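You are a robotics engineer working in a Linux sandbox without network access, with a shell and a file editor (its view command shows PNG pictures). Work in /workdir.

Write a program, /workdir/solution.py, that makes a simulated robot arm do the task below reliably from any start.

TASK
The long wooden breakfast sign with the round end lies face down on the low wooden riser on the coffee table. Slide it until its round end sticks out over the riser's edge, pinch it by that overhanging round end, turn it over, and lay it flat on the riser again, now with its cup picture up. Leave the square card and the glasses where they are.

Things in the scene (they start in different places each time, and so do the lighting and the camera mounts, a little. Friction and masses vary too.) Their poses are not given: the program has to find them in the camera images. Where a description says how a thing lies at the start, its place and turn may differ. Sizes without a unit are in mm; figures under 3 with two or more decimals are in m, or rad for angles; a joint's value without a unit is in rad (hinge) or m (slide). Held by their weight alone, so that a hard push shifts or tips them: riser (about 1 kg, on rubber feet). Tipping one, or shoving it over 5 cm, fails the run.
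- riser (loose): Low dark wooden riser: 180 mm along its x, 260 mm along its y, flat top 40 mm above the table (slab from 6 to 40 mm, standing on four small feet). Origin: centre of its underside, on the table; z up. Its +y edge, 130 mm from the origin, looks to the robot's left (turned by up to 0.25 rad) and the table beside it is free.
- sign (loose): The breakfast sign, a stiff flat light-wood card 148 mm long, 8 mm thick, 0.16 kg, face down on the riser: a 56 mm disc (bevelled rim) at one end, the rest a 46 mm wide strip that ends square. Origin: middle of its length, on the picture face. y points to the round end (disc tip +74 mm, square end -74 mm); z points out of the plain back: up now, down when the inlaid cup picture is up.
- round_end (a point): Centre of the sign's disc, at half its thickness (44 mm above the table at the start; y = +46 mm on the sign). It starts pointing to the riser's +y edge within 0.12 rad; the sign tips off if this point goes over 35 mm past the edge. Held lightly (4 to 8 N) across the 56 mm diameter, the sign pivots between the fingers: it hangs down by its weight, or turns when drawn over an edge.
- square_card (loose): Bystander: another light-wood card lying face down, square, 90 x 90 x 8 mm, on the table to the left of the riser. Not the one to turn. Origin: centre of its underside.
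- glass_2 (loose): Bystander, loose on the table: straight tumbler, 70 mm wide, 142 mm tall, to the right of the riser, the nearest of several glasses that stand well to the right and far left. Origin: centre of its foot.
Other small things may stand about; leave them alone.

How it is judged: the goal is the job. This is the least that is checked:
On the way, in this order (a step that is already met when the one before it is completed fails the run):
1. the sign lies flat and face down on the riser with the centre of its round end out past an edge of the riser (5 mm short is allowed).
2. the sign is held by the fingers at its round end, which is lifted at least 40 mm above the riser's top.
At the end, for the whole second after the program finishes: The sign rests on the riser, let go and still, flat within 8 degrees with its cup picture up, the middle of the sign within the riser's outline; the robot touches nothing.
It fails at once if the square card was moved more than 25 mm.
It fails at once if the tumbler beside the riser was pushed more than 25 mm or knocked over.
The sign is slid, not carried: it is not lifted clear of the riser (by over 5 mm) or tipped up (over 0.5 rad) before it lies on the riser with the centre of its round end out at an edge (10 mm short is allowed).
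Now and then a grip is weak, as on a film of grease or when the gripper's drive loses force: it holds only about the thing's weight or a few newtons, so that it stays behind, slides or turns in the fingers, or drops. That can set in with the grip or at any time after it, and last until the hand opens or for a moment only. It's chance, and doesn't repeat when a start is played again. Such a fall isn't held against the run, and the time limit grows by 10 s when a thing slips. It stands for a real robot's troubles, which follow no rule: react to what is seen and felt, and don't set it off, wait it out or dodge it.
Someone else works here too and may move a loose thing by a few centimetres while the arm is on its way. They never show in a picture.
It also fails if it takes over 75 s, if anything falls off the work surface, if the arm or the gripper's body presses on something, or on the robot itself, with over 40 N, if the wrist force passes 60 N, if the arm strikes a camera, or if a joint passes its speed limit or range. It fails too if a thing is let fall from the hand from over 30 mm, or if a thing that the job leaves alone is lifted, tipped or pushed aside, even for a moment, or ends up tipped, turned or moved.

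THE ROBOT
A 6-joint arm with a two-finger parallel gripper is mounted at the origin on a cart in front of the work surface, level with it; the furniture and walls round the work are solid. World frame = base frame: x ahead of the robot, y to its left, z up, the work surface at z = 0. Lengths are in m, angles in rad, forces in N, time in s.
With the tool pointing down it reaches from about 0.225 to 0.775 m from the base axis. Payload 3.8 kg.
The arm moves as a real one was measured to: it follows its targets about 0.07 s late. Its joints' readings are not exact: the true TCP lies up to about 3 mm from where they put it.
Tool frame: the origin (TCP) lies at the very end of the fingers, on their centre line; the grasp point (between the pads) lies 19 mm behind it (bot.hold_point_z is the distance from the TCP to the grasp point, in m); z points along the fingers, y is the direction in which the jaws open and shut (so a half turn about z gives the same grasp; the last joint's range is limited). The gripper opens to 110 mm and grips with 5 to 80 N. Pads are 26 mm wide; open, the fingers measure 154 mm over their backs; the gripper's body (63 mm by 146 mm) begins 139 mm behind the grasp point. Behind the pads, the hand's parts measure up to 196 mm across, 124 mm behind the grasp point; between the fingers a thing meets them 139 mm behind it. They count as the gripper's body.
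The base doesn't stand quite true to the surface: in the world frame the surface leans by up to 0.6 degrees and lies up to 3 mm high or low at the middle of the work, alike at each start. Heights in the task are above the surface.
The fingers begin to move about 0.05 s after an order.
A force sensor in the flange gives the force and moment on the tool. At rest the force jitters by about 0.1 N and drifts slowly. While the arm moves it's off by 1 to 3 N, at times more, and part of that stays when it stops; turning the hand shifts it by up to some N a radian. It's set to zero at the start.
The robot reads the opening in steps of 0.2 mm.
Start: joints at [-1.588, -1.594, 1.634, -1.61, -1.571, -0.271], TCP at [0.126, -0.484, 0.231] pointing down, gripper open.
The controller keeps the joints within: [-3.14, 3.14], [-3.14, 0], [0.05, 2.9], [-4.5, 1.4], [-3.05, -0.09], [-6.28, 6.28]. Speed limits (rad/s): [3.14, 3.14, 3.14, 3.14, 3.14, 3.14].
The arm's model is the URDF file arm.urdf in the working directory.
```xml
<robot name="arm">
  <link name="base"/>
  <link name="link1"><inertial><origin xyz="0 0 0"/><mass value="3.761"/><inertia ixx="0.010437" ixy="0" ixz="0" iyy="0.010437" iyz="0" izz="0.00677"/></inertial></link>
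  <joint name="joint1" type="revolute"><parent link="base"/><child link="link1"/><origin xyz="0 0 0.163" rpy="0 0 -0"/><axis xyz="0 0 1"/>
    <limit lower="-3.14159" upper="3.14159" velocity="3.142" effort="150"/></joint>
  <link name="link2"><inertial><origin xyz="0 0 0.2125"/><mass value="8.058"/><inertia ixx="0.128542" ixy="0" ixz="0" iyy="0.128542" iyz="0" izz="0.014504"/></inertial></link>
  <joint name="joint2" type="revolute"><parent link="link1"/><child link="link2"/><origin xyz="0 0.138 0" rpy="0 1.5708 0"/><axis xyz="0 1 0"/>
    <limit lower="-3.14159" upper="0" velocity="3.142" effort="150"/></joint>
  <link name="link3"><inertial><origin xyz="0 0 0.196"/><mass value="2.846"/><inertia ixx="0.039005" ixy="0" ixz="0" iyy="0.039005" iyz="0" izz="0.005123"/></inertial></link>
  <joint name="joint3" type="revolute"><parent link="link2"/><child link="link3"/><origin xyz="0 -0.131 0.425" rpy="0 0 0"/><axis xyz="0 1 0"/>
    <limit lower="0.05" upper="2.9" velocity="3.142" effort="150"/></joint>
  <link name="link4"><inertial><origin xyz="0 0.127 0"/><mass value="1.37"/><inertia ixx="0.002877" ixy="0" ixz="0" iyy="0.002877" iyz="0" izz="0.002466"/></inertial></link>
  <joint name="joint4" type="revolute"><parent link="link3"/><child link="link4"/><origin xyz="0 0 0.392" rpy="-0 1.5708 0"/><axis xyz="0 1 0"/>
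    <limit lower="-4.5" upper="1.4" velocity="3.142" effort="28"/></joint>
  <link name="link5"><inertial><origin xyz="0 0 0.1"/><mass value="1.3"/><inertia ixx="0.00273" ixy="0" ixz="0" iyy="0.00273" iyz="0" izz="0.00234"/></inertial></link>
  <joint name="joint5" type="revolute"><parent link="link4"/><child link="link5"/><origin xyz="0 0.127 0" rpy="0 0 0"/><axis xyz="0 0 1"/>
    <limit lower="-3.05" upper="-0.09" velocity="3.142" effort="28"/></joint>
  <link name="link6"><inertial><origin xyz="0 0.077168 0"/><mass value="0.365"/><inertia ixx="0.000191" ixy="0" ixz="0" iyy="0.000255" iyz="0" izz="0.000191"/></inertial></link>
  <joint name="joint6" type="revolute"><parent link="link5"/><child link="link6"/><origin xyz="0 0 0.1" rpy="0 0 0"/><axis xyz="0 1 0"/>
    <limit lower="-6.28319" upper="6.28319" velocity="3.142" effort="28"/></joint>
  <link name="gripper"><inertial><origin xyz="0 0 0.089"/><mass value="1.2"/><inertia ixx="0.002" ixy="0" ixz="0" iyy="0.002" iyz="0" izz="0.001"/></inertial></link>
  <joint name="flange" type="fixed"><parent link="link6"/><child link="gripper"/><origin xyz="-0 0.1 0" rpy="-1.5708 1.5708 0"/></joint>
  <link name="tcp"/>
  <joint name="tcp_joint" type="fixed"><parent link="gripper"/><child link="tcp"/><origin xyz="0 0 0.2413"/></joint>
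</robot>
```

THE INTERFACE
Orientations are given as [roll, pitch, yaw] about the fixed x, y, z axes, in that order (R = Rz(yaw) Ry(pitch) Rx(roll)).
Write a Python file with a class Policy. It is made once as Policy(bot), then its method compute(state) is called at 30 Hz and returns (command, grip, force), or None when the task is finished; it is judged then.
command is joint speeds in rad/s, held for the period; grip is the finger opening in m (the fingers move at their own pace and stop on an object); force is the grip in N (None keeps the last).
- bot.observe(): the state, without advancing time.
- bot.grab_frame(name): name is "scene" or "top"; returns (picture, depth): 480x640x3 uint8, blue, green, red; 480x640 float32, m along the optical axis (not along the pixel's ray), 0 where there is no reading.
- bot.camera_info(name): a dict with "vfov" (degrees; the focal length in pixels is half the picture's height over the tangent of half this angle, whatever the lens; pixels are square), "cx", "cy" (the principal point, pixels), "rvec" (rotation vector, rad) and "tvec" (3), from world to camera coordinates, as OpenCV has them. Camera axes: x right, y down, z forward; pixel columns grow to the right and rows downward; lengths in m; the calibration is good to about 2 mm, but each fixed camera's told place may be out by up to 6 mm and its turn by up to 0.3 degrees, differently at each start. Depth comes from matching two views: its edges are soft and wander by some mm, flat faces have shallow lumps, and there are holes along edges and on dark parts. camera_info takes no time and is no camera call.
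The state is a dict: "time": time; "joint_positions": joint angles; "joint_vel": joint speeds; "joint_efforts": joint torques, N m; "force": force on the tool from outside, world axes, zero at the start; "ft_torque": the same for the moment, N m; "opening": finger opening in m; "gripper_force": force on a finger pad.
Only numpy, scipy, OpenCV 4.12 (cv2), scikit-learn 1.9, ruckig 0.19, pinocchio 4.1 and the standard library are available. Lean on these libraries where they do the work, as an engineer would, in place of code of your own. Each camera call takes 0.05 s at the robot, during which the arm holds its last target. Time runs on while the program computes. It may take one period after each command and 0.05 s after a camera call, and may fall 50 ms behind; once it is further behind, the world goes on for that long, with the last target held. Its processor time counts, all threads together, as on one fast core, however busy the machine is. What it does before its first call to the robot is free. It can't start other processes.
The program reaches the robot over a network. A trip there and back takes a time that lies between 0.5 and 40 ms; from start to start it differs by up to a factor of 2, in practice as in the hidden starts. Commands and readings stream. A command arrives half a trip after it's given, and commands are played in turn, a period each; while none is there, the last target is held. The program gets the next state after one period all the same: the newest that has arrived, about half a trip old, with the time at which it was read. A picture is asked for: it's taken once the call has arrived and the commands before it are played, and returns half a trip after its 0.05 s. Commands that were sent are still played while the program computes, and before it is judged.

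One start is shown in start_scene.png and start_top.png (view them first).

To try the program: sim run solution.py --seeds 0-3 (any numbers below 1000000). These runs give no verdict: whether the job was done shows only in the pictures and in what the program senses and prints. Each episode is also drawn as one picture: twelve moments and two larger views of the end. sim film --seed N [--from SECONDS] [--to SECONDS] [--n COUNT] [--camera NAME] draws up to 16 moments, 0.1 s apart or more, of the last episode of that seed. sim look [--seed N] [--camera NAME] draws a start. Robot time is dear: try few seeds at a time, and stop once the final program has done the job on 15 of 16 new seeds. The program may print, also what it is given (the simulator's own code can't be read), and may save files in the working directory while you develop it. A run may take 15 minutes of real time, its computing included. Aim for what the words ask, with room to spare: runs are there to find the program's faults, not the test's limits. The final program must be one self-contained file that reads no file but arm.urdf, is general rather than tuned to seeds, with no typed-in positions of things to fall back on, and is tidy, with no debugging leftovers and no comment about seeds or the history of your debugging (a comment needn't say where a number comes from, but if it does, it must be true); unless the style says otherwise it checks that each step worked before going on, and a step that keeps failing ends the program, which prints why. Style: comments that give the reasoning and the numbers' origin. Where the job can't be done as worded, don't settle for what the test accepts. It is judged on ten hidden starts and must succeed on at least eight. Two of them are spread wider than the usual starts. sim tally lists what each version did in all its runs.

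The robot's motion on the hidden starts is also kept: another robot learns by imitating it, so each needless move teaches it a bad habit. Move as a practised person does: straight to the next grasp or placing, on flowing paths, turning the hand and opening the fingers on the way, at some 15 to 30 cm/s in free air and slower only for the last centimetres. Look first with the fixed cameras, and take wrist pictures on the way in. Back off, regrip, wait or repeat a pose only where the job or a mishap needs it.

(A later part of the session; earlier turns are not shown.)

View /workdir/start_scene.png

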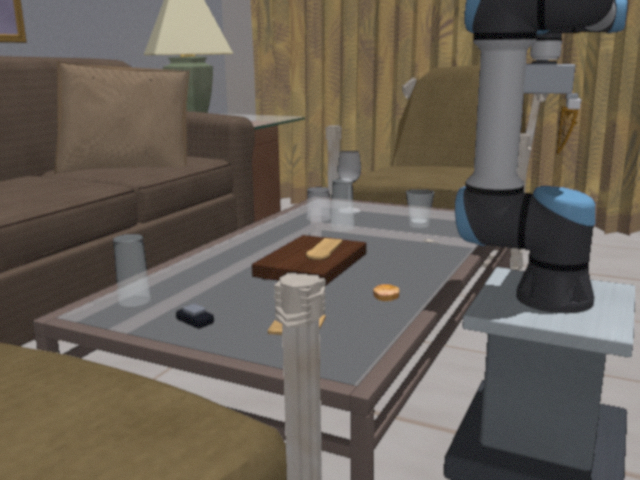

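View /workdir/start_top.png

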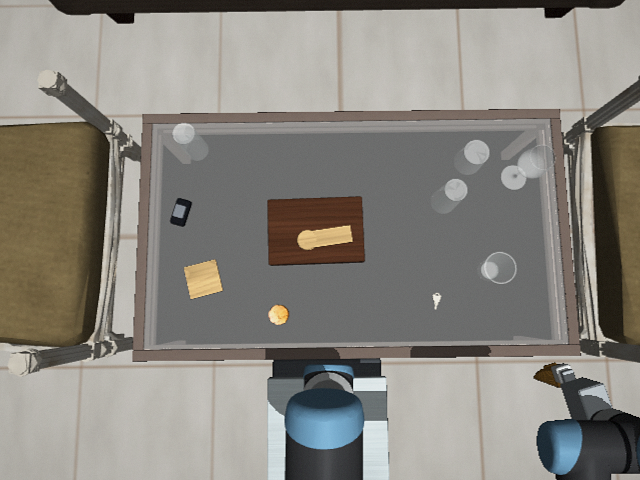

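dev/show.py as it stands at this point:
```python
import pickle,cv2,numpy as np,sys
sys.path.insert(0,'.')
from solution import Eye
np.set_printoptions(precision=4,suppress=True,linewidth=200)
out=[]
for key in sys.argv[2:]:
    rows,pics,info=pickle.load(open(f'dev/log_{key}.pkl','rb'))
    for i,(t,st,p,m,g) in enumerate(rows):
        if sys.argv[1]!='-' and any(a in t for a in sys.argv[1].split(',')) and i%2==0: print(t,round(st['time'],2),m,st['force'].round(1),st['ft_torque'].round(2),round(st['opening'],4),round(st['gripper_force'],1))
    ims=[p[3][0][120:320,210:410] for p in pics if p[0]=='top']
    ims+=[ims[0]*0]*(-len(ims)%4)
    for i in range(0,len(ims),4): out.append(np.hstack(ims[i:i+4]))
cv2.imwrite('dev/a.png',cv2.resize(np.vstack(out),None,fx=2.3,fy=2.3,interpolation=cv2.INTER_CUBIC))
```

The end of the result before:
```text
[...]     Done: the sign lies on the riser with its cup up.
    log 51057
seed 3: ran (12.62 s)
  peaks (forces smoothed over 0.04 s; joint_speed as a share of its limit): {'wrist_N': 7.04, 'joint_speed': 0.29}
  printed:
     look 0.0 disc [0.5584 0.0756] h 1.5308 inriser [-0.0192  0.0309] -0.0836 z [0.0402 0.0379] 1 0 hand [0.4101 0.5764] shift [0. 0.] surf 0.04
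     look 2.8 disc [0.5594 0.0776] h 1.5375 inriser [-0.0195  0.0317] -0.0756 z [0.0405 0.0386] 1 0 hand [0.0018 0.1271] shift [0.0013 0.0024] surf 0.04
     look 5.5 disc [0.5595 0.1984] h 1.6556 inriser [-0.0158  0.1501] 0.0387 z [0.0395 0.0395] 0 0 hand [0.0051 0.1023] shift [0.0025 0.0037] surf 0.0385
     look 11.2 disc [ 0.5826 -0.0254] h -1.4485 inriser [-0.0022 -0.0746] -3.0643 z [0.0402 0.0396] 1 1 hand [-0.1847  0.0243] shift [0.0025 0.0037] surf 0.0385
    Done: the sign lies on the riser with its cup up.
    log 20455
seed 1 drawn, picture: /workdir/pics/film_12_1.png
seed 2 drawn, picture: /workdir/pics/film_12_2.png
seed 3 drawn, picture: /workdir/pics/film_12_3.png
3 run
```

```bash
cd /workdir; python dev/show.py turn 79411 >/dev/null; python dev/show.py turn 51057; python dev/show.py - 79411 51057 20455;  sim film --seed 2 --from 5.4 --to 10.2 --n 16
```

View /workdir/dev/a.png

View /workdir/pics/film_12_3.png

```text
advance/turn/watched 6.79 [0.6386 0.0807 0.034 ] [-0.1 -0.2 -0.2] [ 1.11 -0.24  0.01] 0.0532 5.0
advance/turn/watched 6.86 [0.6386 0.0807 0.0341] [-0.1 -0.2 -0.5] [ 1.2  -0.24  0.01] 0.0532 5.0
advance/turn/watched 6.92 [0.6385 0.0806 0.0347] [ 0.  -0.5  0.4] [ 1.07 -0.22  0.  ] 0.0521 5.0
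advance/turn/watched 6.99 [0.6384 0.0803 0.0371] [-0.3 -1.3 -1.3] [ 1.23 -0.25 -0.  ] 0.0521 5.0
advance/turn/watched 7.06 [0.6383 0.0799 0.0421] [-0.  -0.4 -2.1] [ 1.35 -0.27  0.01] 0.0521 5.0
advance/turn/watched 7.12 [0.6381 0.0789 0.0501] [ 1.   0.1 -1.9] [ 1.51 -0.28 -0.  ] 0.0521 5.0
advance/turn/watched 7.19 [0.6378 0.0769 0.0605] [ 0.5  0.4 -1.8] [ 1.62 -0.29 -0.01] 0.0521 5.0
advance/turn/watched 7.26 [0.6374 0.0737 0.0721] [-0.2  0.  -1. ] [ 1.69 -0.3  -0.01] 0.0521 5.0
advance/turn/watched 7.33 [0.6367 0.0691 0.0839] [-1.1  0.8 -1.5] [ 1.73 -0.31 -0.  ] 0.0521 5.0
advance/turn/watched 7.39 [0.6358 0.0631 0.0954] [-0.9  0.8 -1.6] [ 1.77 -0.32 -0.  ] 0.0521 5.0
advance/turn/watched 7.46 [0.6347 0.0559 0.1064] [ 0.2  0.2 -1.1] [ 1.77 -0.32 -0.01] 0.0521 5.0
advance/turn/watched 7.53 [0.6334 0.0474 0.1166] [ 0.8  0.9 -0.1] [ 1.76 -0.32 -0.01] 0.0519 5.0
advance/turn/watched 7.59 [0.6319 0.0379 0.1258] [0.4 0.1 0.2] [ 1.74 -0.31 -0.01] 0.0519 5.0
advance/turn/watched 7.66 [0.6302 0.0276 0.1337] [ 1.   0.7 -1. ] [ 1.84 -0.3  -0.02] 0.0519 5.0
advance/turn/watched 7.72 [0.6285 0.0175 0.1397] [-0.5  0.2 -2.7] [ 1.79 -0.29 -0.02] 0.0519 5.0
advance/turn/watched 7.79 [0.627  0.0087 0.1439] [-0.9  0.7 -1.1] [ 1.53 -0.27 -0.  ] 0.0519 5.0
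advance/turn/watched 7.86 [0.6258 0.0011 0.1468] [-1.7 -0.8 -0.7] [ 1.34 -0.24 -0.01] 0.0519 5.0
advance/turn/watched 7.92 [ 0.6247 -0.0057  0.1489] [-1.  -0.5 -0.5] [ 1.19 -0.22 -0.01] 0.0519 5.0
advance/turn/watched 7.99 [ 0.6237 -0.0118  0.1504] [-1.3  0.8 -0.7] [ 1.07 -0.19 -0.01] 0.0519 5.0
advance/turn/watched 8.06 [ 0.6228 -0.0177  0.1515] [-0.7  0.1 -0. ] [ 0.91 -0.17 -0.01] 0.0519 5.0
advance/turn/watched 8.12 [ 0.6219 -0.0234  0.1523] [0.1 0.2 0.1] [ 0.71 -0.14 -0.01] 0.0519 5.0
advance/turn/watched 8.19 [ 0.621  -0.0291  0.1528] [ 0.5 -0.7 -0.9] [ 0.51 -0.1  -0.01] 0.0519 5.0
advance/turn/watched 8.26 [ 0.6201 -0.0349  0.1531] [-0.2 -0.  -1.9] [ 0.35 -0.06 -0.01] 0.0519 5.0
advance/turn/watched 8.32 [ 0.6191 -0.0407  0.1531] [-0.4 -0.1 -1.3] [ 0.19 -0.04 -0.01] 0.0519 5.0
advance/turn/watched 8.39 [ 0.6182 -0.0469  0.1528] [ 0.5 -0.3 -2.2] [ 0.   -0.01 -0.01] 0.0519 5.0
advance/turn/watched 8.46 [ 0.6172 -0.0535  0.1522] [ 1.2 -0.9 -1.6] [-0.18  0.02 -0.  ] 0.0519 5.0
advance/turn/watched 8.53 [ 0.6161 -0.0608  0.1513] [-0.1 -0.3  4.3] [0.07 0.26 0.02] 0.0519 5.0
advance/turn/watched 8.59 [ 0.615  -0.0696  0.15  ] [-1.3 -0.3  8.8] [0.34 0.6  0.1 ] 0.0521 5.0
advance/turn/watched 8.66 [ 0.6135 -0.0807  0.147 ] [-1.6 -2.   9.4] [-0.18  0.58  0.11] 0.0521 5.0
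advance/turn/watched 8.72 [ 0.6116 -0.0927  0.1421] [-0.4 -3.   8.5] [-0.44  0.56  0.09] 0.0521 5.0
advance/turn/watched 8.79 [ 0.6098 -0.1042  0.1358] [-1.9 -4.  10.8] [-0.81  0.56  0.1 ] 0.0521 5.0
advance/turn/watched 8.86 [ 0.6081 -0.1145  0.1277] [-1.1 -2.3  1.1] [-0.72  0.06 -0.03] 0.0521 5.0
advance/turn/watched 8.93 [ 0.6065 -0.1233  0.1177] [-1.  -1.9  0.1] [-0.81  0.11 -0.01] 0.0521 5.0
advance/turn/watched 8.99 [ 0.6054 -0.1298  0.1064] [-2.  -2.7  0.7] [-0.83  0.1  -0.02] 0.0521 5.0
advance/turn/watched 9.06 [ 0.6047 -0.1336  0.0943] [-0.4 -3.   0.3] [-0.73  0.09 -0.01] 0.0521 5.0
advance/turn/watched 9.12 [ 0.6043 -0.1353  0.0821] [ 0. -3. -1.] [-0.59  0.08 -0.02] 0.0521 5.0
advance/turn/watched 9.19 [ 0.6042 -0.1359  0.0703] [ 0.4 -1.  -1.8] [-0.45  0.06 -0.02] 0.0521 5.0
advance/turn/watched 9.26 [ 0.6041 -0.1358  0.0595] [ 0.1 -0.6 -1.9] [-0.28  0.04 -0.02] 0.0521 5.0
advance/turn/watched 9.32 [ 0.604  -0.1356  0.0506] [ 0.5 -0.4 -1.5] [-0.12  0.01 -0.01] 0.0521 5.0
advance/turn/watched 9.39 [ 0.6039 -0.1354  0.0444] [-0.1 -0.7 -1.2] [-0.01  0.01 -0.02] 0.0521 5.0
advance/turn/watched 9.46 [ 0.604  -0.1354  0.041 ] [ 0.1 -0.3 -0.8] [ 0.02  0.01 -0.01] 0.0521 5.0
advance/turn/hold 9.53 [ 0.604  -0.1355  0.0398] [-0.7 -1.1 -1.1] [ 0.    0.01 -0.01] 0.0521 5.0
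picture: /workdir/pics/part_1_2.png
```

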